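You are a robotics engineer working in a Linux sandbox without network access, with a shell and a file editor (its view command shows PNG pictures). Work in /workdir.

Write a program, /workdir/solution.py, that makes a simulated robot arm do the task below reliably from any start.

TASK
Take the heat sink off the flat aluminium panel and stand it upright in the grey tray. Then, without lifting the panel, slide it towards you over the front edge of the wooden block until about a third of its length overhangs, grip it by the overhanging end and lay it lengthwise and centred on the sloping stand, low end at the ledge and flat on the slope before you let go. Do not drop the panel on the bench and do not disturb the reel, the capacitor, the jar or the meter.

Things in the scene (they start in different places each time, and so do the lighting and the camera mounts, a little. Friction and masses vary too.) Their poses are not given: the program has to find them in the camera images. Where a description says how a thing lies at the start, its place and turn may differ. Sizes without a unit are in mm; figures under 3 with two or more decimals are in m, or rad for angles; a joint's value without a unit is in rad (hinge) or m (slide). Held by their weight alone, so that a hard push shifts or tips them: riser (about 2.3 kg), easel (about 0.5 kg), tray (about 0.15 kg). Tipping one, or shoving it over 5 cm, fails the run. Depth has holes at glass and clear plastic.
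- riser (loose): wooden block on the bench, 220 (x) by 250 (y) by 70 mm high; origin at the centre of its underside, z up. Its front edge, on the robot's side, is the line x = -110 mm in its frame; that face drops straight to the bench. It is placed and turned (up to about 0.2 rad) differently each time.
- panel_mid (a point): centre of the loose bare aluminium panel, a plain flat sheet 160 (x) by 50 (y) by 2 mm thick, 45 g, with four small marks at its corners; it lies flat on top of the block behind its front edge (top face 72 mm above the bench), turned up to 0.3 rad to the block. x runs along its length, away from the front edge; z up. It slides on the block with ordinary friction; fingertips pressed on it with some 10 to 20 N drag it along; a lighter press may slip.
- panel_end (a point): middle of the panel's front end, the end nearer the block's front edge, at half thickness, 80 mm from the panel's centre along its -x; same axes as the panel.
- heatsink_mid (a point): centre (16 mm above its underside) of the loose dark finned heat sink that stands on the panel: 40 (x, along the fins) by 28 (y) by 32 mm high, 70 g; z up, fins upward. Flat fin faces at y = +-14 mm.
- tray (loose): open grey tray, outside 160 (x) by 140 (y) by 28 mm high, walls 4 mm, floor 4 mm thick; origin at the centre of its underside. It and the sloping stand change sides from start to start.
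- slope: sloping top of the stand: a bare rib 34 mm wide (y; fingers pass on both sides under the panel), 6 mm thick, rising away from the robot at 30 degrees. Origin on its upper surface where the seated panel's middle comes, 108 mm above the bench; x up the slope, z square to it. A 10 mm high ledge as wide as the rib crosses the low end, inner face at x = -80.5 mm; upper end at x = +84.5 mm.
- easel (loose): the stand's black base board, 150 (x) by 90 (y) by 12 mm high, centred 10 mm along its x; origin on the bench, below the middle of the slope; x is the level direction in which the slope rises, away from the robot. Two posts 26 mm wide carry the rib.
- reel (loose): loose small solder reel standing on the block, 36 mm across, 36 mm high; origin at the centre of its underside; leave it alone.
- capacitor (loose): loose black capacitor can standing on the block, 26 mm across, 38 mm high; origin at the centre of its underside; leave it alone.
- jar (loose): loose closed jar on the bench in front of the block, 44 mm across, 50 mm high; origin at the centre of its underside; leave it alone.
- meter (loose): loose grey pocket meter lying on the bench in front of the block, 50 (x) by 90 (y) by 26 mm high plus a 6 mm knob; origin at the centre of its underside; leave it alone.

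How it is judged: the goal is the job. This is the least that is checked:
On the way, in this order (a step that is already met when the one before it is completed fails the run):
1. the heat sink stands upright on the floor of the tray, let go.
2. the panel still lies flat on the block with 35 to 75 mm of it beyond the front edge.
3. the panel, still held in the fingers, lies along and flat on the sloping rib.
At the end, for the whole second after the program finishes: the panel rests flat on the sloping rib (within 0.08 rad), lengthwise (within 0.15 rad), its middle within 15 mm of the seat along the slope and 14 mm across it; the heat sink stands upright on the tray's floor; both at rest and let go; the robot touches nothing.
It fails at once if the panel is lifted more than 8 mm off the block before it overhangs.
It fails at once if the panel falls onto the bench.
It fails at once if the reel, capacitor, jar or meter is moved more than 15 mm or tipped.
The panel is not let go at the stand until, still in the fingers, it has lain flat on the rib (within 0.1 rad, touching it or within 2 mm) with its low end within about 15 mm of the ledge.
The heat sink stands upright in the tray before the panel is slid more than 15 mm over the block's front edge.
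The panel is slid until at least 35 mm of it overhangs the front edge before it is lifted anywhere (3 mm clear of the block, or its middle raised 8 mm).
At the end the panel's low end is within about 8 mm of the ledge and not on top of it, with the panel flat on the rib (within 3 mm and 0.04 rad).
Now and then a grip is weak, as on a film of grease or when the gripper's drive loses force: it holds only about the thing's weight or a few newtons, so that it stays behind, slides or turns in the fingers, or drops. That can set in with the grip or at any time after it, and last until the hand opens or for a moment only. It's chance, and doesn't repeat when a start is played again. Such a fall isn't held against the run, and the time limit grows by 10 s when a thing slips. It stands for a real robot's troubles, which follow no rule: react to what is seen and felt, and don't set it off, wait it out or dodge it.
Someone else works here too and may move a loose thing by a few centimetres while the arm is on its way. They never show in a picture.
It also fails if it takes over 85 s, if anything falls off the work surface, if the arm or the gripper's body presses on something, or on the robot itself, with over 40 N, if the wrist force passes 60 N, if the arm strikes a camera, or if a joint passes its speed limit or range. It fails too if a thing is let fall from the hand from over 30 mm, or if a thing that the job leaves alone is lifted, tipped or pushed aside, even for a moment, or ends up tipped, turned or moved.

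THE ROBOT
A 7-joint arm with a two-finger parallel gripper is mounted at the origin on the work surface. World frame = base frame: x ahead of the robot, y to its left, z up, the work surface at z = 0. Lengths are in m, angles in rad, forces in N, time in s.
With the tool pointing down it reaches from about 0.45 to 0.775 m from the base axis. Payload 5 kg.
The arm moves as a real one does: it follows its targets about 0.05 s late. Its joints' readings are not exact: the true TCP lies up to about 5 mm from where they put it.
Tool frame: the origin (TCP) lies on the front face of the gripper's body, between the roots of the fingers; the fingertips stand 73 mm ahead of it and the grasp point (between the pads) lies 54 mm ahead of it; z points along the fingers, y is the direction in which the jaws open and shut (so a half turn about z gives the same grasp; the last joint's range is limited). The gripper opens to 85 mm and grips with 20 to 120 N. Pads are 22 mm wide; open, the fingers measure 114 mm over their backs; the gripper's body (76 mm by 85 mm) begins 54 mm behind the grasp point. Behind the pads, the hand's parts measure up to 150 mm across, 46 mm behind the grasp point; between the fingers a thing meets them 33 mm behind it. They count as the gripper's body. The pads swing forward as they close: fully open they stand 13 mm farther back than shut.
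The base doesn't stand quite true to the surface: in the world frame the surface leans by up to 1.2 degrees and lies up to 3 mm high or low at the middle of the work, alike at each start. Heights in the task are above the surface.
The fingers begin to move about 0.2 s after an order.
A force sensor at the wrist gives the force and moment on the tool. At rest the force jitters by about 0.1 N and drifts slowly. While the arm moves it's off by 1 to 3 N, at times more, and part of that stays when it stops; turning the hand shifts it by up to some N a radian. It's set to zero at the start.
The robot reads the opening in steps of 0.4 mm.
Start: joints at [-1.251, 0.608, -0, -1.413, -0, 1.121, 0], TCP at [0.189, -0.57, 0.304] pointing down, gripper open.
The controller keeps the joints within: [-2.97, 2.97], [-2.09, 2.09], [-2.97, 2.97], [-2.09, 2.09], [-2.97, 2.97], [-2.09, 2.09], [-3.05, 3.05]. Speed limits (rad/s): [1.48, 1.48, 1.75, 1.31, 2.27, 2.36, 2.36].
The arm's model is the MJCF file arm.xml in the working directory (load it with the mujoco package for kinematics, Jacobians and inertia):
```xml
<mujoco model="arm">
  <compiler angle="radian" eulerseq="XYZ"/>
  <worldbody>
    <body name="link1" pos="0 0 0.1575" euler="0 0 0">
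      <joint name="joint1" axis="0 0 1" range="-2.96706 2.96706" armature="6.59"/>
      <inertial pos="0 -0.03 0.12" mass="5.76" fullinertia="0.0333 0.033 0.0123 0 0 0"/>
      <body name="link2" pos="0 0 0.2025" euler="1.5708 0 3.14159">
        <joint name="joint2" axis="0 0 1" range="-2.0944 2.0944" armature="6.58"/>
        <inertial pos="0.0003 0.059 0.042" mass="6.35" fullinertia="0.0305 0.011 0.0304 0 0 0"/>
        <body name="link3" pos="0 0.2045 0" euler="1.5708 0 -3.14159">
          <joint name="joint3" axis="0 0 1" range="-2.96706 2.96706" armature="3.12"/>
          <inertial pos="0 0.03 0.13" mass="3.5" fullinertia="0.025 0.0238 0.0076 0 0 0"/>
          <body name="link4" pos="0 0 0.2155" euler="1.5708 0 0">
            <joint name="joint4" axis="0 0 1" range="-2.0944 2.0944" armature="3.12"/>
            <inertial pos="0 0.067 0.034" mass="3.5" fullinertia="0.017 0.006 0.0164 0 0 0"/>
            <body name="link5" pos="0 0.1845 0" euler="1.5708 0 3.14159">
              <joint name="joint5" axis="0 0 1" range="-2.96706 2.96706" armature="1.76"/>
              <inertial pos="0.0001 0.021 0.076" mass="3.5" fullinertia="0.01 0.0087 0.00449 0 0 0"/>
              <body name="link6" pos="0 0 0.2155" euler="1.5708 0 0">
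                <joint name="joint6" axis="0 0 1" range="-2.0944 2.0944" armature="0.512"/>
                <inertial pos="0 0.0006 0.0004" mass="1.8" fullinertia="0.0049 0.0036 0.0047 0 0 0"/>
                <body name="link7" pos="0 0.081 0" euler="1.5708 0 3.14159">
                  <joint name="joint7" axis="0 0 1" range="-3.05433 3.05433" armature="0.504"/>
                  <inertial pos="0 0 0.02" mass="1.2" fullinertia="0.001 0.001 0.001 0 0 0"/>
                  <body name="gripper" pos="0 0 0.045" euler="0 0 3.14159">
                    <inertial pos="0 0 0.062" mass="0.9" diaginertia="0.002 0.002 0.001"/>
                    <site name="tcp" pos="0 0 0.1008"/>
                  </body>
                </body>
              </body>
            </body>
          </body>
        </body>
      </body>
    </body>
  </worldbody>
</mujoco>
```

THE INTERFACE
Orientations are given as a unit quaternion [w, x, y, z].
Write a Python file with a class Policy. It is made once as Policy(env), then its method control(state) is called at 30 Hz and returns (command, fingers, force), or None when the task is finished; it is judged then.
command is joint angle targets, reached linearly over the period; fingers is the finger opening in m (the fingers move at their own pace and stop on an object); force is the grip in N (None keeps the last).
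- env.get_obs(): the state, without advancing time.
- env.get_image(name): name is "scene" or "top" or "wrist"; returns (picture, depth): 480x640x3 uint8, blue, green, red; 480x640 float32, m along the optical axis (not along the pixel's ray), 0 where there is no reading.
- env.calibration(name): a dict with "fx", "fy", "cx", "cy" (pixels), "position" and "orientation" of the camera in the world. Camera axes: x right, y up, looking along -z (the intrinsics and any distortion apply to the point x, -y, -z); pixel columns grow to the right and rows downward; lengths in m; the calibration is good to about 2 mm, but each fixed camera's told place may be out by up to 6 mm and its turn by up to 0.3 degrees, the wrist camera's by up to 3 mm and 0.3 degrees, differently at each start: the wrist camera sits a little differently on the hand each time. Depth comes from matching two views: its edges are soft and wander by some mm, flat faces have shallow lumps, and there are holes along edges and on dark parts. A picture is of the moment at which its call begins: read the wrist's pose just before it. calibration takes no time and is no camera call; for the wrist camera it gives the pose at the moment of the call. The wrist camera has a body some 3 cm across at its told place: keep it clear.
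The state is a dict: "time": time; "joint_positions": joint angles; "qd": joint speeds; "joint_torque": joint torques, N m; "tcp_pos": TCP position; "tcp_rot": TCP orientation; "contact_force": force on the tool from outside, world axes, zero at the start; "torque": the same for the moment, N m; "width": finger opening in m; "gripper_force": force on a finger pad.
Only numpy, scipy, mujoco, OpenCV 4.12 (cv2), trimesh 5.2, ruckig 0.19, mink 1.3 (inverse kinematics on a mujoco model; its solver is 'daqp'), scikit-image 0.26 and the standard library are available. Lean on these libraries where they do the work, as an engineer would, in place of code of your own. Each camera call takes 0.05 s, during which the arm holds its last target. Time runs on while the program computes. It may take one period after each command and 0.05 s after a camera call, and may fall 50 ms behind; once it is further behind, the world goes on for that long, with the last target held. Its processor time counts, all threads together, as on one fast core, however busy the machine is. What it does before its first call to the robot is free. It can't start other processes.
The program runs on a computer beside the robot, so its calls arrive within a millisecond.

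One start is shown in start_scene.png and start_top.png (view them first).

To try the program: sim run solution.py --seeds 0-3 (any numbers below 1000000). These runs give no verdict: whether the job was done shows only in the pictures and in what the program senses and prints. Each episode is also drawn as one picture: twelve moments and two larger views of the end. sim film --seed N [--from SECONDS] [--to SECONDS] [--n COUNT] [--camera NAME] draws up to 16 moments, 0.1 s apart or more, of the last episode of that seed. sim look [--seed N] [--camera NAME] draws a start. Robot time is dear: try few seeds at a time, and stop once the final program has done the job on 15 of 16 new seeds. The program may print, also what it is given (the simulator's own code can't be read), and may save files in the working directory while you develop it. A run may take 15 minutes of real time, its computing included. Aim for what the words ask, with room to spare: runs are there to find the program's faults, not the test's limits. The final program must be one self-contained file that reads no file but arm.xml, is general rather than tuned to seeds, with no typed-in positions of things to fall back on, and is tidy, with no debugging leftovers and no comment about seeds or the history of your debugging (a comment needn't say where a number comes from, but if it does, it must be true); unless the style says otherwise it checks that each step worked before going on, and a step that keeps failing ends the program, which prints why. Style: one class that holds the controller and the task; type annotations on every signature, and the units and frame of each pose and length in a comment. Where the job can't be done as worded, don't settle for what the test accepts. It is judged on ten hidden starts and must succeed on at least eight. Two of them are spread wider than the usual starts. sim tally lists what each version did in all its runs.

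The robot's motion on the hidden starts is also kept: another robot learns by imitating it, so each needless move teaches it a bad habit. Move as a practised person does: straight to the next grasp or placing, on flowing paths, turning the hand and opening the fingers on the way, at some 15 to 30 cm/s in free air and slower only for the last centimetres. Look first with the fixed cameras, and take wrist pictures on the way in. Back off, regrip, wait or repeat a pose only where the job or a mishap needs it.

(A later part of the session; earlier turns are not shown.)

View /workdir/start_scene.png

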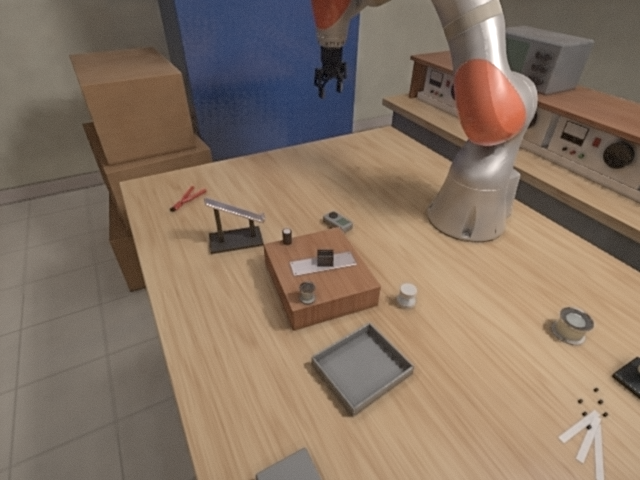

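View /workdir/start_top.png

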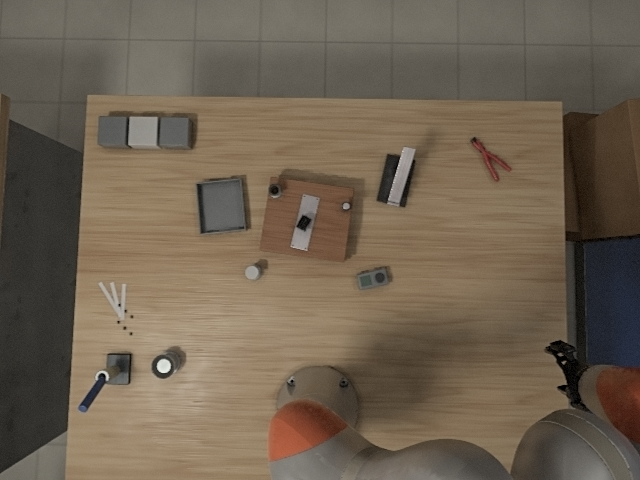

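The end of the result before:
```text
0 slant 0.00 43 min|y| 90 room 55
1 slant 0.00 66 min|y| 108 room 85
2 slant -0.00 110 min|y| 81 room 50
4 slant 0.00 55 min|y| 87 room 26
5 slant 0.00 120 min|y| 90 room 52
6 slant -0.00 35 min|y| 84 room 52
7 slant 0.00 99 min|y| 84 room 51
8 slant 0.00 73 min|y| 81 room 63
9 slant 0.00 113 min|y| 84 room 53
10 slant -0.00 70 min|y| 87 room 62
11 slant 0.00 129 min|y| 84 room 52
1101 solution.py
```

```bash
cd /workdir; sed -n '1,70p' solution.py; sed -n '/^class Policy/,/# Plans/p' solution.py
```

```bash
cd /workdir; sed -n '/# Plans/,$p' solution.py
```

```text
"""Heat sink into the tray; panel over the block's edge and onto the sloping stand.

Lengths are in m, angles in rad, forces in N and times in s throughout.
Bench frame: the world frame tilted and shifted so that the bench top is z = 0.
A pose is a 4x4 matrix, in the bench frame unless a comment names another frame.
A hand pose is (x, y, z, yaw, pitch) in the bench frame: the point where the shut
fingertips meet, the heading of the hand's camera side, and how far the fingers
point from straight down towards that heading.
Fingertips' frame: origin at that point, x to the camera side, z back up the fingers.
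"""
from collections import deque
from itertools import product
from typing import Any, Callable, Generator, Iterator, Optional

import cv2
import mink
import mujoco
import numpy as np
from ruckig import ControlInterface, InputParameter, OutputParameter, Result, Ruckig, Synchronization
from scipy.optimize import least_squares
from scipy.spatial.transform import Rotation

Array = np.ndarray
Shot = dict[str, Any]  # one picture with its depth and camera pose, see Policy.snap
Steps = Generator[None, None, Any]  # a part of the job; yields once per control period

PERIOD = 1 / 30  # s
FLIP = np.diag([1.0, -1.0, -1.0, 1.0])  # half turn about x

# Sizes (x, y, z) in m, each in the thing's own frame.
PANEL = (0.160, 0.050, 0.002)
SINK = (0.040, 0.028, 0.032)
SINK_ON_END = (0.032, 0.028, 0.040)  # tumbled, the comb of its fins showing
SINK_FACE_UP = (0.030, 0.040, 0.030)  # tumbled, on its side or upside down
FIN_SPACING = 0.0066
TRAY = (0.160, 0.140, 0.028)
# The top faces of the block and of the stand's base board look 2 to 3 mm smaller than the things are.
BLOCK = (0.217, 0.247, 0.070)
BOARD = (0.148, 0.0875, 0.012)
BLOCK_EDGE_X = -0.110  # m, the front edge in the block's frame
MARK = (0.074, 0.019)  # m, (x, y) of the corner marks to each side of the panel's centre
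TRAY_FLOOR, TRAY_MIDDLE = 0.004, 0.016  # m above the bench
BOARD_SHIFT = 0.010  # m, the board's centre along the stand's x
SEAT_HEIGHT = 0.108  # m above the bench
SLOPE = np.pi / 6  # rad
LEDGE_X = -0.0805  # m, the ledge's inner face in the slope's frame
TIP = 0.073  # m, shut fingertips along the tool's z
HAND_LENGTH = 0.300  # m, from the wrist's centre to the shut fingertips
WRIST_NEAR, WRIST_FAR = 0.43, 0.78  # m from the base axis, where the wrist can be with the hand low

# Choices of the plan.
FAST, NEAR, SLIDE, CREEP = 0.28, 0.14, 0.08, 0.012  # m/s
CLEAR = 0.145  # m above the bench: fingertips and load pass over everything on the block
OVERHANG = 0.055  # m of panel beyond the block's front edge
PRESS_X = 0.015  # m, where the fingertips press, in the panel's frame
PRESS_FORCE = 14.0  # N
GRIP_X = -0.060  # m, where the pads take the panel, in the panel's frame
GRIP_DEPTH = 0.013  # m, that place along z in the fingertips' frame
PANEL_OPENING = 0.067  # m
LAY_PITCH = 0.17  # rad, the hand's share of the slope's angle; it takes the panel with the rest
SINK_GRIP_Z = 0.010  # m, fingertips above the heat sink's underside
SINK_TURN = 1.25  # rad, enough for the heat sink to settle on its next face
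LEDGE_GAP = 0.003  # m, left between the panel and the ledge, along the slope
GRIP_FORCE = 30.0  # N
TRIES = 5


# Geometry

def pose(position: Any = (0, 0, 0), yaw: float = 0.0, pitch: float = 0.0) -> Array:
class Policy:
    """Controller and task. The task is a generator that steers a jerk-limited hand path.

    A step that goes wrong raises RuntimeError; the job then recovers and tries again.
    """

    def __init__(self, env: Any) -> None:
        cv2.setNumThreads(1)
        model = mujoco.MjModel.from_xml_path("arm.xml")
        self.arm = mink.Configuration(model)
        self.reach = mink.FrameTask("tcp", "site", position_cost=1.0, orientation_cost=0.3, lm_damping=0.1)
        self.elbow = mink.PostureTask(model, cost=[0, 0, 0.02, 0, 0, 0, 0])
        self.elbow.set_target(np.zeros(model.nq))
        speeds = 0.8 * np.array([1.48, 1.48, 1.75, 1.31, 2.27, 2.36, 2.36])  # rad/s
        self.limits = [
            mink.ConfigurationLimit(model, min_distance_from_limits=0.03),
            mink.VelocityLimit(model, {f"joint{i + 1}": speed for i, speed in enumerate(speeds)}),
        ]
        self.planner = Ruckig(5, PERIOD)
        self.path, self.path_next = InputParameter(5), OutputParameter(5)  # of the hand pose
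        self.path.synchronization = Synchronization.Phase
        self.path.max_acceleration = [0.7, 0.7, 0.7, 2.5, 2.5]  # m/s2 and rad/s2
        self.path.max_jerk = [5.0, 5.0, 5.0, 15.0, 15.0]  # m/s3 and rad/s3
        self.arrived = False
        self.press_depth = 0.0  # m below the path, set by the force control
        self.unloaded = 0.0  # N, the upward force reading before the last touch
        self.forces: deque[Array] = deque(maxlen=15)  # N, latest readings in the bench frame

        self.env = env
        self.state = env.get_obs()
        self.arm.update(self.state["joint_positions"])
        self.opening = float(self.state["width"])  # m
        self.load: Optional[float] = None  # m, width of the thing that the fingers should hold
        self.bench = np.eye(4)  # pose of the bench frame in the world frame
        self.block = self.panel = self.board = np.eye(4)  # poses of the top faces
        self.tray = np.eye(4)  # pose at TRAY_MIDDLE
        self.sink = np.eye(4)  # pose of the underside
        self.sink_box = SINK  # m, its size as it stands
        self.sink_grasp = pose((0, 0, SINK_GRIP_Z))  # pose of the gripping fingertips in its frame
        self.sink_width = SINK[1]  # m, across that grip
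        self.base_ahead = False  # whether a tumbled one has its base on the side away from the robot
        self.perch: Optional[Array] = None  # pose of the panel's top face when it was gripped on the block
        self.laid = False  # whether the panel has lain on its seat while in the fingers
        self.held = np.eye(4)  # pose of the gripped panel's top face in the fingertips' frame
        self.held_pitch = 0.0  # rad, the pitch of that pose when the grip closed
        self.sight_error = 0.0  # m, height at which a surface is felt above where it is seen
        self.obstacles = np.empty((0, 3))  # m, points on what stands on the block
        self.job = self.run()

    # Controller

    def control(self, state: dict[str, Any]) -> Optional[tuple[Array, float, float]]:
        """Advance the job by one period; gives joint targets (rad), opening (m) and grip (N)."""
        self.state = state
        self.forces.append(state["contact_force"] @ self.bench[:3, :3])
        try:
            next(self.job)
        except StopIteration:
            return None
        except RuntimeError as reason:
            print(f"Stopped at {state['time']:.1f} s: {reason}")
            return None
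        self.arrived = self.planner.update(self.path, self.path_next) == Result.Finished
        self.path_next.pass_to_input(self.path)
        hand = raised(self.hand(), -self.press_depth)
        tcp = self.bench @ pose(hand[:3], *hand[3:]) @ pose((0, 0, TIP)) @ FLIP  # world frame
        self.reach.set_target(mink.SE3.from_matrix(tcp))
        for _ in range(2):
            speed = mink.solve_ik(self.arm, [self.reach, self.elbow], PERIOD / 2, "daqp", 1e-6, limits=self.limits)
            self.arm.integrate_inplace(speed, PERIOD / 2)
        return self.arm.q.copy(), self.opening, GRIP_FORCE

    def hand(self) -> Array:
        """The hand pose on the path."""
        return np.array(self.path.current_position)

    def fingertips(self) -> Array:
        """Measured pose of the fingertips' frame."""
        tcp = pose(self.state["tcp_pos"])
        tcp[:3, :3] = Rotation.from_quat(self.state["tcp_rot"], scalar_first=True).as_matrix()
        return np.linalg.inv(self.bench) @ tcp @ FLIP @ pose((0, 0, -TIP))

    def holding(self) -> bool:
        """Whether the fingers stand on their load; a grip reads about 2 mm narrow."""
        return self.load is not None and abs(self.state["width"] + 0.002 - self.load) < 0.005

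    def weak(self) -> bool:
        """Whether the pads press with far less than the ordered force."""
        return self.state["gripper_force"] < 0.4 * GRIP_FORCE

    def halt(self, hand: Array) -> None:
        """Put the path at rest at a hand pose."""
        self.path.current_position = self.path.target_position = list(hand)
        self.path.current_velocity = self.path.target_velocity = self.path.current_acceleration = [0.0] * 5
        self.press_depth = 0.0

    def aim(self, goal: Array, speed: float, climb: float = 0.0) -> None:
        """Send the hand on to a hand pose at up to speed, to arrive rising at climb (m/s)."""
        way = np.abs(goal[:3] - self.hand()[:3]) + 1e-9
        self.path.max_velocity = [speed * way.max() / np.linalg.norm(way)] * 3 + [1.0, 0.9]
        self.path.target_position = list(goal)
        self.path.target_velocity = [0, 0, climb, 0, 0]
        self.arrived = False

    def tick(self) -> Steps:
        """Let one period pass, watching the load."""
        yield
        if self.load is not None and not self.holding():
            raise RuntimeError("the load slipped out of the fingers")

    def wait(self, duration: float) -> Steps:
        """Let duration (s) pass."""
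        for _ in range(round(duration / PERIOD)):
            yield from self.tick()

    def move(self, goal: Array, speed: float, early: float = 0.0, firm: bool = False) -> Steps:
        """Move to a hand pose; ends early (m) before it, so that the next move blends in.

        With firm, a fading grip is a fault too.
        """
        self.aim(goal, speed)
        limit = np.linalg.norm(self.forces[-1]) + 15  # N
        while not self.arrived and np.linalg.norm((goal - self.hand()) * [1, 1, 1, 0.1, 0.1]) >= early:
            if firm and self.weak():
                raise RuntimeError("the grip is weak")
            yield from self.tick()
            if np.linalg.norm(self.forces[-1]) > limit:
                self.halt(hand_of(self.fingertips()))
                raise RuntimeError("the hand ran into something")

    def brake(self) -> Steps:
        """Come smoothly to rest."""
        self.aim(self.hand(), FAST)
        self.path.control_interface = ControlInterface.Velocity
        while not self.arrived:
            yield
        self.path.control_interface = ControlInterface.Position
        self.halt(raised(self.hand(), -self.press_depth))

    def touch(self, goal: Array, above: float, below: float) -> Steps:
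        """Creep down from above (m) to below (m) a hand pose; true if a surface is felt on the way.

        A load that slides in a weak grip is not felt, though it has been set down.
        """
        for height, speed, climb, threshold in ((above, NEAR, -CREEP, 8.0), (-below, 1.01 * CREEP, 0.0, 3.5)):
            self.aim(raised(goal, height), speed, climb)
            while not self.arrived:
                yield from self.tick()
                self.unloaded = float(np.median(self.forces, axis=0)[2])
                if self.forces[-1][2] - self.unloaded > threshold:
                    self.halt(raised(self.hand(), max(0.0, self.fingertips()[2, 3] - self.hand()[2] - 0.0003)))
                    return True
        return False

    def press(self, force: float) -> Steps:
        """One period of holding a downward force (N) after a touch."""
        self.press_depth += np.clip(1.2e-5 * (force - self.forces[-1][2] + self.unloaded), -5e-4, 3e-4)
        yield

    def grip(self, width: float) -> Steps:
        """Shut the fingers on a thing of width (m)."""
        self.opening = 0.0
        yield from self.wait(0.3)
        widths: list[float] = []
        while len(widths) < 3 or (np.ptp(widths[-3:]) > 0.0005 and len(widths) < 60):
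            widths.append(self.state["width"])
            yield
        self.load = width
        if not self.holding():
            raise RuntimeError(f"the fingers stopped at {self.state['width'] * 1000:.0f} mm")

    def release(self, opening: float) -> Steps:
        """Open the fingers to opening (m), going on once they are clear of the thing."""
        self.opening, self.load = opening, None
        clear = min(self.state["width"] + 0.008, opening - 0.002)
        for _ in range(45):
            if self.state["width"] > clear:
                self.halt(raised(self.hand(), -self.press_depth))
                return
            yield from self.press(min(3.0, self.forces[-1][2] - self.unloaded))
        raise RuntimeError("the fingers do not open")

    # Perception

    def snap(self, name: str = "wrist") -> Shot:
        """Take a picture. Its camera pose has x right, y down and z ahead."""
        told = self.env.calibration(name)
        image, depth = self.env.get_image(name)
        camera = pose(told["position"])
        camera[:3, :3] = Rotation.from_quat(told["orientation"], scalar_first=True).as_matrix()
        lens = np.array([[told["fx"], 0, told["cx"]], [0, told["fy"], told["cy"]], [0, 0, 1]])
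        shot = {"image": image, "depth": depth, "lens": lens, "camera": np.linalg.inv(self.bench) @ camera @ FLIP}
        points, colours = cloud(shot, 8)
        colours = colours[np.abs(points[:, 2] - 0.03) < 0.06]
        colours = colours[warmth(colours) >= min(0.08, np.median(warmth(colours)))]  # mostly wood
        shot["wood"] = max(0.1, float(np.percentile(warmth(colours), 60)))
        shot["light"] = float(np.percentile(colours.max(axis=1), 70))
        return shot

    def survey(self) -> None:
        """Find the bench's plane and every thing with the fixed cameras."""
        top, planes = self.snap("top"), []
        for shot in (top, self.snap("scene")):
            points = cloud(shot, 6)[0]
            distance = np.linalg.norm(points[:, :2], axis=1)
            on_bench = (points[:, 0] > 0.2) & (distance < 0.85) & (np.abs(points[:, 2]) < 0.03)
            planes.append(fit_plane(points[on_bench], (0.012, 0.007, 0.006)))
        self.bench = plane_pose(np.mean(planes, axis=0))
        top["camera"] = np.linalg.inv(plane_pose(planes[0])) @ top["camera"]

        middle, reach = (0.6, 0.0), np.array([0.25, 0.55])  # m, the region that the arm can work in
        self.block, block_score, _ = locate(top, pose((*middle, BLOCK[2])), BLOCK, 0.035, None, reach, 0.42)
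        self.panel, panel_score, _ = locate(top, self.block @ pose((0, 0, PANEL[2])), PANEL, 0.015, 0.45, 0.07, 0.56)
        self.tray, tray_score, _ = locate(top, pose((*middle, TRAY_MIDDLE)), TRAY, 0.028, 0.45, reach, 0.77)
        rib = locate_rib(top, self.block)
        if rib is None or min(block_score, panel_score, tray_score) < 0.45:
            raise RuntimeError("the block, the panel, the tray and the stand are not all in sight")
        self.board = rib @ pose((BOARD_SHIFT, 0, BOARD[2]))

        half, cell = np.array([0.08, 0.04]), 0.002
        brightness = rectify(top, self.panel @ pose((0, 0, 0.7 * SINK[2])), half, cell)[0].max(axis=2)
        dark = np.clip(2.75 - 5 * (brightness / np.median(brightness)), -1, 1).astype(np.float32)
        self.sink = self.panel @ match_rectangle(dark, cell, SINK, np.linspace(-0.6, 0.6, 13))[0]

    def sink_finds(self, shot: Shot, box: tuple) -> Iterator[Array]:
        """Poses at which the heat sink may stand as a box (m), on the block or lower down."""
        surfaces = sorted((0.0, BLOCK[2]), key=lambda height: abs(height - self.sink[2, 3]))
        for surface, cut in product(surfaces, (0.0055, 0.65 * box[2], 0.83 * box[2])):
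            found = locate_sink(shot, levelled(shot, pose(self.hand()[:3]), surface, PANEL[2]), box, cut)
            if found is not None:
                yield found

    def see_sink(self, shot: Shot) -> bool:
        """Update the heat sink, which stands on the same face as before."""
        for found in self.sink_finds(shot, self.sink_box):
            self.sink = found if found[:3, 0] @ self.sink[:3, 0] > 0 else found @ pose(yaw=np.pi)
            return True
        return False

    def see_fallen_sink(self, shot: Shot) -> bool:
        """Update the heat sink and the face that it has come to rest on."""
        for box in (SINK_ON_END, SINK, SINK_FACE_UP):
            for found in self.sink_finds(shot, box):
                points = within(found, cloud(shot, 2)[0])
                heights = points[(np.abs(points - [0, 0, 0.02]) < [0.011, 0.011, 0.03]).all(axis=1), 2]
                low, top = np.percentile(heights, [10, 90]) if len(heights) else (0.0, 0.0)
                near, middle, far = (fin_contrast(shot, found @ pose((x, 0, box[2])), length)
                                     for x, length in ((-0.014, 0.002), (0, 0.016), (0.014, 0.002)))
                looks_right = {SINK_ON_END: top > 0.032 and middle > 0.1, SINK: middle > 0.15,
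                               SINK_FACE_UP: low > 0.022 and top - low < 0.004}
                if looks_right[box]:
                    self.sink, self.sink_box = found, box
                    self.base_ahead = far < near if box == SINK_ON_END else self.base_ahead
                    return True
        return False

    def see_room(self, shot: Shot, grasp: Array, width: float) -> bool:
        """Whether the hand fits with its fingertips at a pose, opened around a thing of width (m)."""
        points = cloud(shot, 3)[0]
        x, y, z = within(grasp, points[within(self.fingertips(), points)[:, 2] < -0.01]).T
        fingers = (np.abs(x) < 0.016) & (np.abs(np.abs(y) - width / 2 - 0.018) < 0.01) & (z > -0.002)
        body = (np.abs(x) < 0.042) & (np.abs(y) < 0.07) & (z > 0.062)
        return bool(((fingers | body) & (z < 0.1)).sum() < 20)

    def choose_sink_grasp(self, shot: Shot) -> None:
        """Choose a grip on the fallen heat sink that there is room for."""
        quarter = -np.copysign(np.pi / 2, yaw_of(self.sink))
        grips = ((0.0, self.sink_box[1]), (quarter, self.sink_box[0]))
        for height, (turn, width) in product((SINK_GRIP_Z, self.sink_box[2] - 0.01), grips):
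            if self.see_room(shot, self.sink @ pose((0, 0, height), turn), width):
                self.sink_grasp, self.sink_width = pose((0, 0, height), turn), width
                return
        raise RuntimeError("there is no room for the fingers beside the heat sink")

    def see_sag(self, shot: Shot) -> float:
        """About how far (m) the gripped heat sink has slid or swung down in the fingers."""
        points = within(self.fingertips(), cloud(shot, 3)[0]) - [0, 0, self.sink_box[2] - self.sink_grasp[2, 3]]
        points = points[(np.abs(points + [0, 0, 0.007]) < [0.03, 0.009, 0.02]).all(axis=1)]
        ends = (points[points[:, 0] < -0.008, 2], points[points[:, 0] > 0.008, 2])
        return float(np.clip(-min(np.percentile(end, 95) if len(end) > 10 else -1.0 for end in ends), 0, 0.02))

    def see_tray(self, shot: Shot) -> bool:
        """Update the tray."""
        found, score, _ = locate(shot, levelled(shot, self.tray, 0.0, TRAY_MIDDLE), TRAY, 0.028, 0.45)
        if score > 0.25:
            self.tray = found
        return score > 0.25

    def see_block(self, shot: Shot) -> None:
        """Update the block, if enough of its edges shows, and note what stands on it."""
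        found, score, seen = locate(shot, levelled(shot, self.block, BLOCK[2], 0), BLOCK, 0.02, None, 0.05, 0.21)
        if score > 0.15 and seen[0] > 0.04:
            self.block = found
        tops, half, cell = self.block @ pose((0, 0, 0.035)), np.array([0.12, 0.135]), 0.003
        standing = np.abs(rectify(shot, tops, half, cell)[1]) < 0.01
        standing = cv2.morphologyEx(standing.astype(np.uint8), cv2.MORPH_OPEN, np.ones((2, 2), np.uint8))
        rows, cols = np.nonzero(standing)
        self.obstacles = (np.column_stack([cols, rows]) * cell - half) @ tops[:3, :2].T + tops[:3, 3]

    def see_panel(self, shot: Shot) -> bool:
        """Update the panel, lying on the block, on the bench or on the rib."""
        if pitch_of(self.panel) > SLOPE / 2:
            found = locate_tilted_panel(shot, self.panel)
        else:
            surface = BLOCK[2] if self.panel[2, 3] > BLOCK[2] / 2 else 0.0
            found, score, seen = locate(shot, levelled(shot, self.panel, surface, PANEL[2]), PANEL, 0.008, 0.55)
            if score < 0.25 or seen[0] < 0.012 or seen[1] < 0.05:
                found = None
        if found is not None:
            self.panel = found
        return found is not None

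    def see_board(self, shot: Shot) -> bool:
        """Update the stand's board; a strip beside the held panel is enough."""
        found, score, seen = locate(shot, levelled(shot, self.board, 0.0, BOARD[2]), BOARD, 0.012, 0.6)
        if score < 0.12 or seen[0] < 0.006 or seen[1] < 0.05:
            return False
        self.board = found
        return True

    def see_held(self, shot: Shot) -> float:
        """Update the gripped panel; gives how far (rad) it has swung down between the pads."""
        hand = self.fingertips()
        x, y, z = (within(hand, cloud(shot, 4)[0]) - [0, 0, GRIP_DEPTH]).T
        angles = np.arctan2(z, x)
        angles = angles[(np.abs(y) < 0.015) & (np.abs(np.hypot(x, z) - 0.04) < 0.015) & (np.abs(angles + 0.6) < 1.6)]
        if len(angles) < 15:
            self.load = None
            raise RuntimeError("the panel is not seen between the fingers")
        swing = pose((0, 0, GRIP_DEPTH), pitch=float(np.median(angles)) - pitch_of(self.held))
        guess = swing @ pose((0, 0, -GRIP_DEPTH)) @ self.held
        found = locate_tilted_panel(shot, hand @ guess)
        self.held = guess if found is None else np.linalg.inv(hand) @ found
        return self.held_pitch - pitch_of(self.held)

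    def overhang(self) -> float:
        """How far (m) the middle of the panel's front end lies beyond the block's front edge."""
        end = self.panel @ [-PANEL[0] / 2, 0, 0, 1]
        return float(BLOCK_EDGE_X - within(self.block, end[:3])[0])

    def seat(self) -> Array:
        """Pose of the top face of the panel when it lies on the rib, at the ledge."""
        slope = self.board @ pose((-BOARD_SHIFT, 0, SEAT_HEIGHT - BOARD[2]), pitch=SLOPE)
        return slope @ pose((LEDGE_X + LEDGE_GAP + PANEL[0] / 2, 0, PANEL[2]))

    def seated(self) -> bool:
        """Whether the panel lies flat, lengthwise and centred on the rib, at the ledge."""
        error = hand_of(np.linalg.inv(self.seat()) @ self.panel) + [LEDGE_GAP / 2, 0, 0, 0, 0]
        return bool((np.abs(error) < [0.0055, 0.008, 0.003, 0.08, 0.035]).all())

    def sink_in_tray(self) -> bool:
        """Whether the heat sink stands on the tray's floor."""
        place = within(self.tray, self.sink[:3, 3])
        return bool((np.abs(place[:2]) < np.array(TRAY[:2]) / 2 - 0.015).all() and place[2] < 0)

    # Plans
```

```text
    # Plans

    def panel_grasp(self) -> Array:
        """Pose of the gripping fingertips in the panel's frame; leaves the elbow room at the stand."""
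        pitch = min(LAY_PITCH, pitch_limit((self.seat() @ [GRIP_X - 0.02, 0, 0, 1])[:3])) - SLOPE
        return pose((GRIP_X, 0, -PANEL[2] / 2), pitch=pitch) @ pose((0, 0, -GRIP_DEPTH))

    def hand_for(self, panel: Array) -> Array:
        """Hand pose that lays the gripped panel at a pose.

        Where the hand cannot pitch far enough, the surface turns the panel between the pads.
        """
        pivot = panel @ np.linalg.inv(self.held) @ pose((0, 0, GRIP_DEPTH))
        pitch = min(pitch_of(pivot), pitch_limit(pivot[:3, 3]))
        return hand_of(pose(pivot[:3, 3], yaw_of(pivot), pitch) @ pose((0, 0, -GRIP_DEPTH)))

    def slide_way(self) -> Array:
        """Shift (m) that makes the panel overhang: square to the edge unless something is close."""
        points = within(self.panel, self.obstacles)[:, :2]
        best, best_merit = np.zeros(3), -np.inf
        for slant in (0.0, -0.15, 0.15, -0.3, 0.3):
            way = self.block[:3, :3] @ [-1, slant, 0] * (OVERHANG - self.overhang())
            sweep = np.linspace(0.2, 1, 9)[:, None, None] * (way @ self.panel[:3, :2])
            room = (np.abs(points - sweep) - np.array(PANEL[:2]) / 2).max(axis=2).min(initial=0.015)
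            if room - 0.005 * abs(slant) > best_merit:
                best, best_merit = way, room - 0.005 * abs(slant)
        return best

    # Task

    def run(self) -> Steps:
        """The whole job."""
        self.survey()
        self.halt(hand_of(self.fingertips()))
        yield from self.insist(self.move_sink, self.recover_sink)
        yield from self.insist(self.move_panel, self.recover_panel)

    def insist(self, step: Callable[[], Steps], recover: Callable[[], Steps]) -> Steps:
        """Do a step; when it fails, recover and try again, a few times."""
        for attempt in range(TRIES):
            try:
                if attempt:
                    yield from recover()
                yield from step()
                return
            except RuntimeError as reason:
                print(f"At {self.state['time']:.1f} s: {reason}")
                yield from self.brake()
        raise RuntimeError(f"{step.__name__} failed {TRIES} times")

    def approach(self, goal: Callable[[], Array], see: Callable[[Shot], bool], name: str,
                 high: Array, low: float, tolerance: float = 0.006) -> Steps:
        """Close in on the hand pose that goal gives, looking on the way in case the thing has moved.

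        The first look is from an offset high (m, bench frame), the second from low (m) above.
        The hand backs off if that one moves the goal by more than tolerance (m).
        """
        for _ in range(TRIES):
            yield from self.move(goal() + [*high, 0, 0], FAST, 0.2 * high[2])
            expected = goal()
            if not see(self.snap()):
                raise RuntimeError(f"the {name} is not in sight")
            if np.linalg.norm((goal() - expected)[:2]) > 0.045:
                continue
            yield from self.move(raised(goal(), low), NEAR, 0.012)
            expected = goal()
            see(self.snap())
            if np.linalg.norm((goal() - expected)[:2]) < tolerance:
                return
        raise RuntimeError(f"the {name} keeps moving")

    def open_hand(self, opening: float) -> Steps:
        """Open the fingers that have lost their load to opening (m), while the load comes to rest."""
        self.opening, self.load = opening, None
        yield from self.wait(0.6)

    def rise_to_look(self) -> Steps:
        """Rise to where the wrist camera sees widely; each further call looks from higher and farther out."""
        hand = self.hand()
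        yield from self.move(np.array([*hand[:2], max(hand[2], CLEAR), *hand[3:]]), FAST, 0.02)
        radius = np.linalg.norm(hand[:2])
        place = hand[:2] * np.clip(radius + 0.04, 0.52, 0.72) / radius
        height = 0.2 if hand[2] < 0.19 else min(hand[2] + 0.06, 0.32)
        yield from self.move(np.array([*place, height, hand[3], 0]), FAST)

    def move_sink(self) -> Steps:
        """Bring the heat sink from wherever it is to stand upright in the tray."""
        if self.load is None and not (self.sink_in_tray() and self.sink_box == SINK):
            yield from self.take_sink()
        if self.load is not None:
            yield from self.carry_sink()
        for _ in range(TRIES):
            if self.sink_box == SINK:
                return
            yield from self.turn_sink()
        raise RuntimeError("the heat sink does not come upright")

    def take_sink(self) -> Steps:
        """Grip the heat sink from above and lift it."""
        def goal() -> Array:
            """Hand pose with the fingers around the heat sink."""
            return hand_of(self.sink @ self.sink_grasp)

        self.opening = self.sink_width + 0.02
        high = np.array([0, 0, max(0.09, CLEAR - self.sink[2, 3])])
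        low = self.sink_box[2] - self.sink_grasp[2, 3] + 0.013
        yield from self.approach(goal, self.see_sink, "heat sink", high, low)
        yield from self.move(goal(), NEAR, 0.008)
        yield from self.grip(self.sink_width)
        yield from self.move(raised(goal(), CLEAR - SINK_GRIP_Z - self.sink[2, 3] + 0.005), FAST, 0.025, firm=True)

    def carry_sink(self) -> Steps:
        """Set the gripped heat sink down in the middle of the tray, let go and check it."""
        yaw, sag = self.hand()[3] - yaw_of(self.sink_grasp), 0.0
        if self.sink_box != SINK:
            yaw = np.arctan2(self.tray[1, 3], self.tray[0, 3])  # the way in which the hand can turn it over

        def place() -> Array:
            """Pose of the heat sink's underside on the tray's floor."""
            return pose(self.tray[:3, 3] + [0, 0, TRAY_FLOOR - TRAY_MIDDLE], yaw)

        def goal() -> Array:
            """Hand pose with the heat sink at that place."""
            return hand_of(place() @ self.sink_grasp)

        def see(shot: Shot) -> bool:
            """Look at the load and at the tray."""
            nonlocal sag
            sag = self.see_sag(shot)
            return self.see_tray(shot)

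        high = np.array([0, 0, CLEAR - TRAY_FLOOR - SINK_GRIP_Z])
        yield from self.approach(goal, see, "tray", high, 0.035, 0.025)
        yield from self.touch(goal(), 0.004 + 1.5 * sag, 0.005)
        yield from self.release(self.sink_width + 0.02)
        self.sink = place()
        yield from self.move(np.array([*self.hand()[:2], CLEAR, *self.hand()[3:]]), FAST, 0.035)
        see_result = self.see_sink if sag < 0.004 else self.see_fallen_sink
        if not (see_result(self.snap()) and self.sink_in_tray()):
            raise RuntimeError("the heat sink is not in the tray")

    def turn_sink(self) -> Steps:
        """Tip a tumbled heat sink onto its next face: grip with the hand leaning one way, lean it the other."""
        length, width, height = self.sink_box
        centre = facing_away(self.sink) @ pose((0, 0, height / 2))
        room = (np.array([WRIST_FAR, WRIST_NEAR + 0.01]) - np.linalg.norm(centre[:2, 3])) / -HAND_LENGTH
        pitches = np.arcsin(np.clip(room, -0.7, 0.7))
        pitches *= min(1.0, SINK_TURN / np.ptp(pitches))
        start, end = (centre @ pose(pitch=pitch) for pitch in pitches[::-1 if self.base_ahead else 1])
        back = pose((0, 0, 0.05))
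        self.opening = width + 0.02
        yield from self.move(hand_of(start @ back), FAST, 0.008)
        yield from self.move(hand_of(start), NEAR, 0.005)
        yield from self.grip(width)
        yield from self.move(raised(hand_of(start), 0.02), NEAR, 0.008)
        yield from self.move(raised(hand_of(end), 0.02), NEAR, 0.002)
        on_edge = (length * np.sin(np.ptp(pitches)) + height * np.cos(np.ptp(pitches)) - height) / 2
        yield from self.touch(raised(hand_of(end), on_edge), 0.009, 0.006)
        yield from self.release(width + 0.02)
        yield from self.move(hand_of(end @ back), NEAR, 0.015)
        yield from self.move(np.array([*centre[:2, 3], CLEAR, yaw_of(centre), 0]), FAST)
        if not (self.see_fallen_sink(self.snap()) and self.sink_in_tray()):
            raise RuntimeError("the heat sink is not in the tray")

    def recover_sink(self) -> Steps:
        """Set down a heat sink that is badly held and not yet under way; find one that is loose."""
        if self.holding():
            goal = hand_of(self.sink @ self.sink_grasp)
            if np.linalg.norm(goal[:2] - self.hand()[:2]) > 0.03:
                self.see_tray(self.snap("top"))
                return
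            above = min(0.004 + 1.5 * self.see_sag(self.snap()), max(0.0, self.hand()[2] - goal[2]))
            yield from self.touch(goal, above, 0.001)
            yield from self.release(self.sink_width + 0.02)
            return
        yield from self.open_hand(self.sink_width + 0.02)
        shot = self.snap()
        if not self.see_fallen_sink(shot):
            yield from self.rise_to_look()
            shot = self.snap()
            if not self.see_fallen_sink(shot):
                raise RuntimeError("the heat sink is not in sight")
        self.see_tray(shot)
        if not (self.sink_in_tray() and self.sink_box == SINK):
            self.choose_sink_grasp(shot)

    def move_panel(self) -> Steps:
        """Bring the panel from wherever it is to its seat on the stand."""
        if self.load is None:
            if self.laid and self.seated():
                return
            if pitch_of(self.panel) < SLOPE / 2:
                astray = self.panel[2, 3] < BLOCK[2] / 2 or abs(yaw_of(self.panel) - yaw_of(self.block)) > 0.6
                if astray and self.perch is not None:
                    yield from self.fetch_panel()
                if self.overhang() < OVERHANG - 0.01:
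                    yield from self.slide_panel()
            yield from self.take_panel()
        yield from self.lay_panel()

    def slide_panel(self) -> Steps:
        """Drag the panel with the fingertips until it overhangs the block's front edge."""
        def goal() -> Array:
            """Hand pose with the fingertips on the panel."""
            return hand_of(self.panel @ pose((PRESS_X, 0, 0)))

        def see(shot: Shot) -> bool:
            """Look at the panel and, while the hand is high enough to see it, at the block."""
            if self.hand()[2] > goal()[2] + 0.05:
                self.see_block(shot)
            return self.see_panel(shot)

        self.opening = 0.014
        yield from self.approach(goal, see, "panel", np.array([0, 0, CLEAR - BLOCK[2]]), 0.025)
        if not (yield from self.touch(goal(), 0.0075, 0.008)):
            raise RuntimeError("the fingertips do not feel the panel")
        self.sight_error = self.fingertips()[2, 3] - goal()[2]
        for force in (PRESS_FORCE, PRESS_FORCE + 5):
            for _ in range(5):
                yield from self.press(force)
            way = self.slide_way()
            self.aim(self.hand() + [*way, 0, 0], SLIDE)
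            while not self.arrived:
                yield from self.press(force)
            self.panel = pose(way) @ self.panel
            seen = self.see_panel(self.snap())
            slip = within(self.panel, self.hand()[:3])[0] - PRESS_X
            if not seen or self.overhang() > OVERHANG - 0.006 or slip < -0.015:
                break
        self.halt(raised(self.hand(), -self.press_depth))
        yield from self.move(raised(self.hand(), 0.025), NEAR, 0.018)

    def take_panel(self) -> Steps:
        """Grip the panel's near end across its width, and lift it."""
        grasp = self.panel_grasp()
        on_block = pitch_of(self.panel) < SLOPE / 2
        self.opening = PANEL_OPENING
        for _ in range(TRIES):
            expected = self.panel @ grasp
            yield from self.move(hand_of(expected @ pose((0, 0, 0.035))), FAST, 0.008)
            shot = self.snap()
            if not self.see_panel(shot):
                raise RuntimeError("the panel is not in sight")
            if np.linalg.norm((self.panel @ grasp - expected)[:3, 3]) < 0.008:
                break
        if on_block:
            self.see_block(shot)
            if self.overhang() < OVERHANG - 0.012:
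                raise RuntimeError("the panel does not overhang far enough")
            self.perch = self.panel
        yield from self.move(raised(hand_of(self.panel @ grasp), self.sight_error), NEAR, 0.006)
        yield from self.grip(PANEL[1])
        self.held = np.linalg.inv(self.fingertips()) @ self.panel
        self.held_pitch = pitch_of(self.held)
        yield from self.move(self.hand() + [0, 0, 0.065, 0, 0.15 * on_block], FAST, 0.025, firm=on_block)
        if self.see_held(self.snap()) > 0.1 and on_block:
            raise RuntimeError("the panel turns in the fingers")

    def lay_panel(self) -> Steps:
        """Lay the gripped panel on the rib, check it, let go and draw back."""
        def goal() -> Array:
            """Hand pose with the panel on its seat."""
            return self.hand_for(self.seat())

        def see(shot: Shot) -> bool:
            """Look at the load and at the stand."""
            self.see_held(shot)
            return self.see_board(shot)

        high = self.board[:3, :3] @ [0, -0.012, 0.06]  # from a little to the right the board shows beside the panel
        if np.linalg.norm((goal() - self.hand())[:2]) > 0.18:
            yield from self.move(goal() + [*high, 0, 0], FAST, 0.14, firm=True)
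            if self.see_held(self.snap()) > 0.15:
                raise RuntimeError("the panel turns in the fingers")
        yield from self.approach(goal, see, "stand", high, 0.022)
        yield from self.touch(goal(), 0.004, 0.004)
        self.see_held(self.snap())
        self.panel = self.fingertips() @ self.held
        if not self.seated():
            raise RuntimeError("the panel does not lie on its seat")
        self.laid = True
        yield from self.release(PANEL_OPENING)
        yield from self.move(hand_of(self.fingertips() @ pose((0, 0, 0.05))), NEAR)
        shot = self.snap()
        self.see_board(shot)
        if not (self.see_panel(shot) and self.seated()):
            raise RuntimeError("the panel did not stay on its seat")

    def recover_panel(self) -> Steps:
        """Get back to a panel that is either well held or lying in a known place."""
        if not self.holding():
            yield from self.find_panel()
            return
        swing = self.see_held(self.snap())
        at_stand = np.linalg.norm(self.hand_for(self.seat())[:2] - self.hand()[:2]) < 0.03
        if swing > 0.7 or (not at_stand and (swing > 0.1 or self.weak())):
            yield from self.return_panel()
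        elif not self.see_board(self.snap()):
            self.see_board(self.snap("top"))

    def find_panel(self) -> Steps:
        """Look for the loose panel where it was last and on the stand, then all around."""
        yield from self.open_hand(PANEL_OPENING)
        last = self.panel
        for rise in (False, True):
            if rise:
                yield from self.rise_to_look()
            shot = self.snap()
            self.see_board(shot)
            for guess in (last, self.seat()):
                self.panel = guess
                if self.see_panel(shot):
                    return
        self.panel = last
        for shot, margin, search in ((shot, 0.006, 0.15), (self.snap("top"), 0.012, 0.35)):
            guesses = [levelled(shot, pose(self.hand()[:3]), surface, PANEL[2]) for surface in (0.0, BLOCK[2])]
            finds = [locate(shot, guess, PANEL, margin, 0.5, search, np.pi / 2) for guess in guesses]
            found, score, seen = max(finds, key=lambda find: find[1])
            if score > 0.5 and seen[1] > 0.12:
                self.panel = facing_away(found)
                return
        raise RuntimeError("the panel is not seen lying flat anywhere")

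    def return_panel(self) -> Steps:
        """Lay a panel that has swung in the fingers back where it overhung the block, and let go."""
        goal = raised(hand_of(self.perch @ self.panel_grasp()), self.sight_error)
        length = PANEL[0] / 2 - GRIP_X  # m, from the pads to the far end
        if np.linalg.norm(goal[:2] - self.hand()[:2]) > 0.06:
            above = goal[2] + length + 0.05
            yield from self.move(np.array([*self.hand()[:2], above, self.hand()[3], goal[4]]), NEAR, 0.01)
            self.see_held(self.snap())
            droop = np.clip(-pitch_of(self.fingertips() @ self.held), 0, np.pi / 2)
            # The far end comes down on its old place, and the hand then circles about it.
            arc = [goal + [*self.perch[:3, :3] @ [1 - np.cos(angle), 0, np.sin(angle)] * length, 0, 0]
                   for angle in np.linspace(droop, 0.15, 8)]
            yield from self.move(np.array([*arc[0][:2], above, *goal[3:]]), 0.2, 0.01)
            for hand in arc:
                yield from self.move(hand, NEAR, 0.008)
        yield from self.touch(goal, np.clip(self.hand()[2] - goal[2], 0, 0.006), 0.0005)
        yield from self.release(PANEL_OPENING)
        self.panel = self.perch
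        yield from self.move(hand_of(self.fingertips() @ pose((0, 0, 0.035))), NEAR)
        if not self.see_panel(self.snap()):
            raise RuntimeError("the panel is not back on the block")

    def fetch_panel(self) -> Steps:
        """Pinch a fallen panel with the very fingertips, and put it back where it overhung the block."""
        shot = self.snap()
        for along in (0.0, -0.025, 0.025, -0.05, 0.05):
            if self.see_room(shot, self.panel @ pose((along, 0, 0.006)), PANEL[1]):
                break
        else:
            raise RuntimeError("there is no room for the fingers beside the panel")

        def goal() -> Array:
            """Hand pose with the open fingertips, which stand back by 6 mm, on the surface."""
            return raised(hand_of(self.panel @ pose((along, 0, 0))), self.sight_error - PANEL[2] - 0.006)

        self.opening = PANEL[1] + 0.014
        high = np.array([0, 0, max(0.09, CLEAR + 0.03 - self.panel[2, 3])])
        yield from self.approach(goal, self.see_panel, "fallen panel", high, 0.04)
        if not (yield from self.touch(goal(), 0.008, 0.008)):
            raise RuntimeError("the fingertips do not feel the surface")
        # The pads swing forward as they shut, so they shut slowly while the hand gives way.
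        for opening in np.linspace(self.opening, PANEL[1] - 0.01, 40):
            self.opening = opening
            yield from self.press(4.0)
        self.halt(raised(self.hand(), -self.press_depth))
        yield from self.grip(PANEL[1])
        place = hand_of(self.perch @ pose((along, 0, within(self.panel, self.hand()[:3])[2])))
        yield from self.move(np.array([*self.hand()[:2], CLEAR + 0.03, *self.hand()[3:]]), NEAR, 0.02)
        yield from self.move(np.array([*place[:2], CLEAR, *place[3:]]), 0.2, 0.01)
        yield from self.touch(place, 0.008, 0.004)
        yield from self.release(PANEL_OPENING)
        self.panel = self.perch
        yield from self.move(raised(self.hand(), 0.04), NEAR, 0.01)
```

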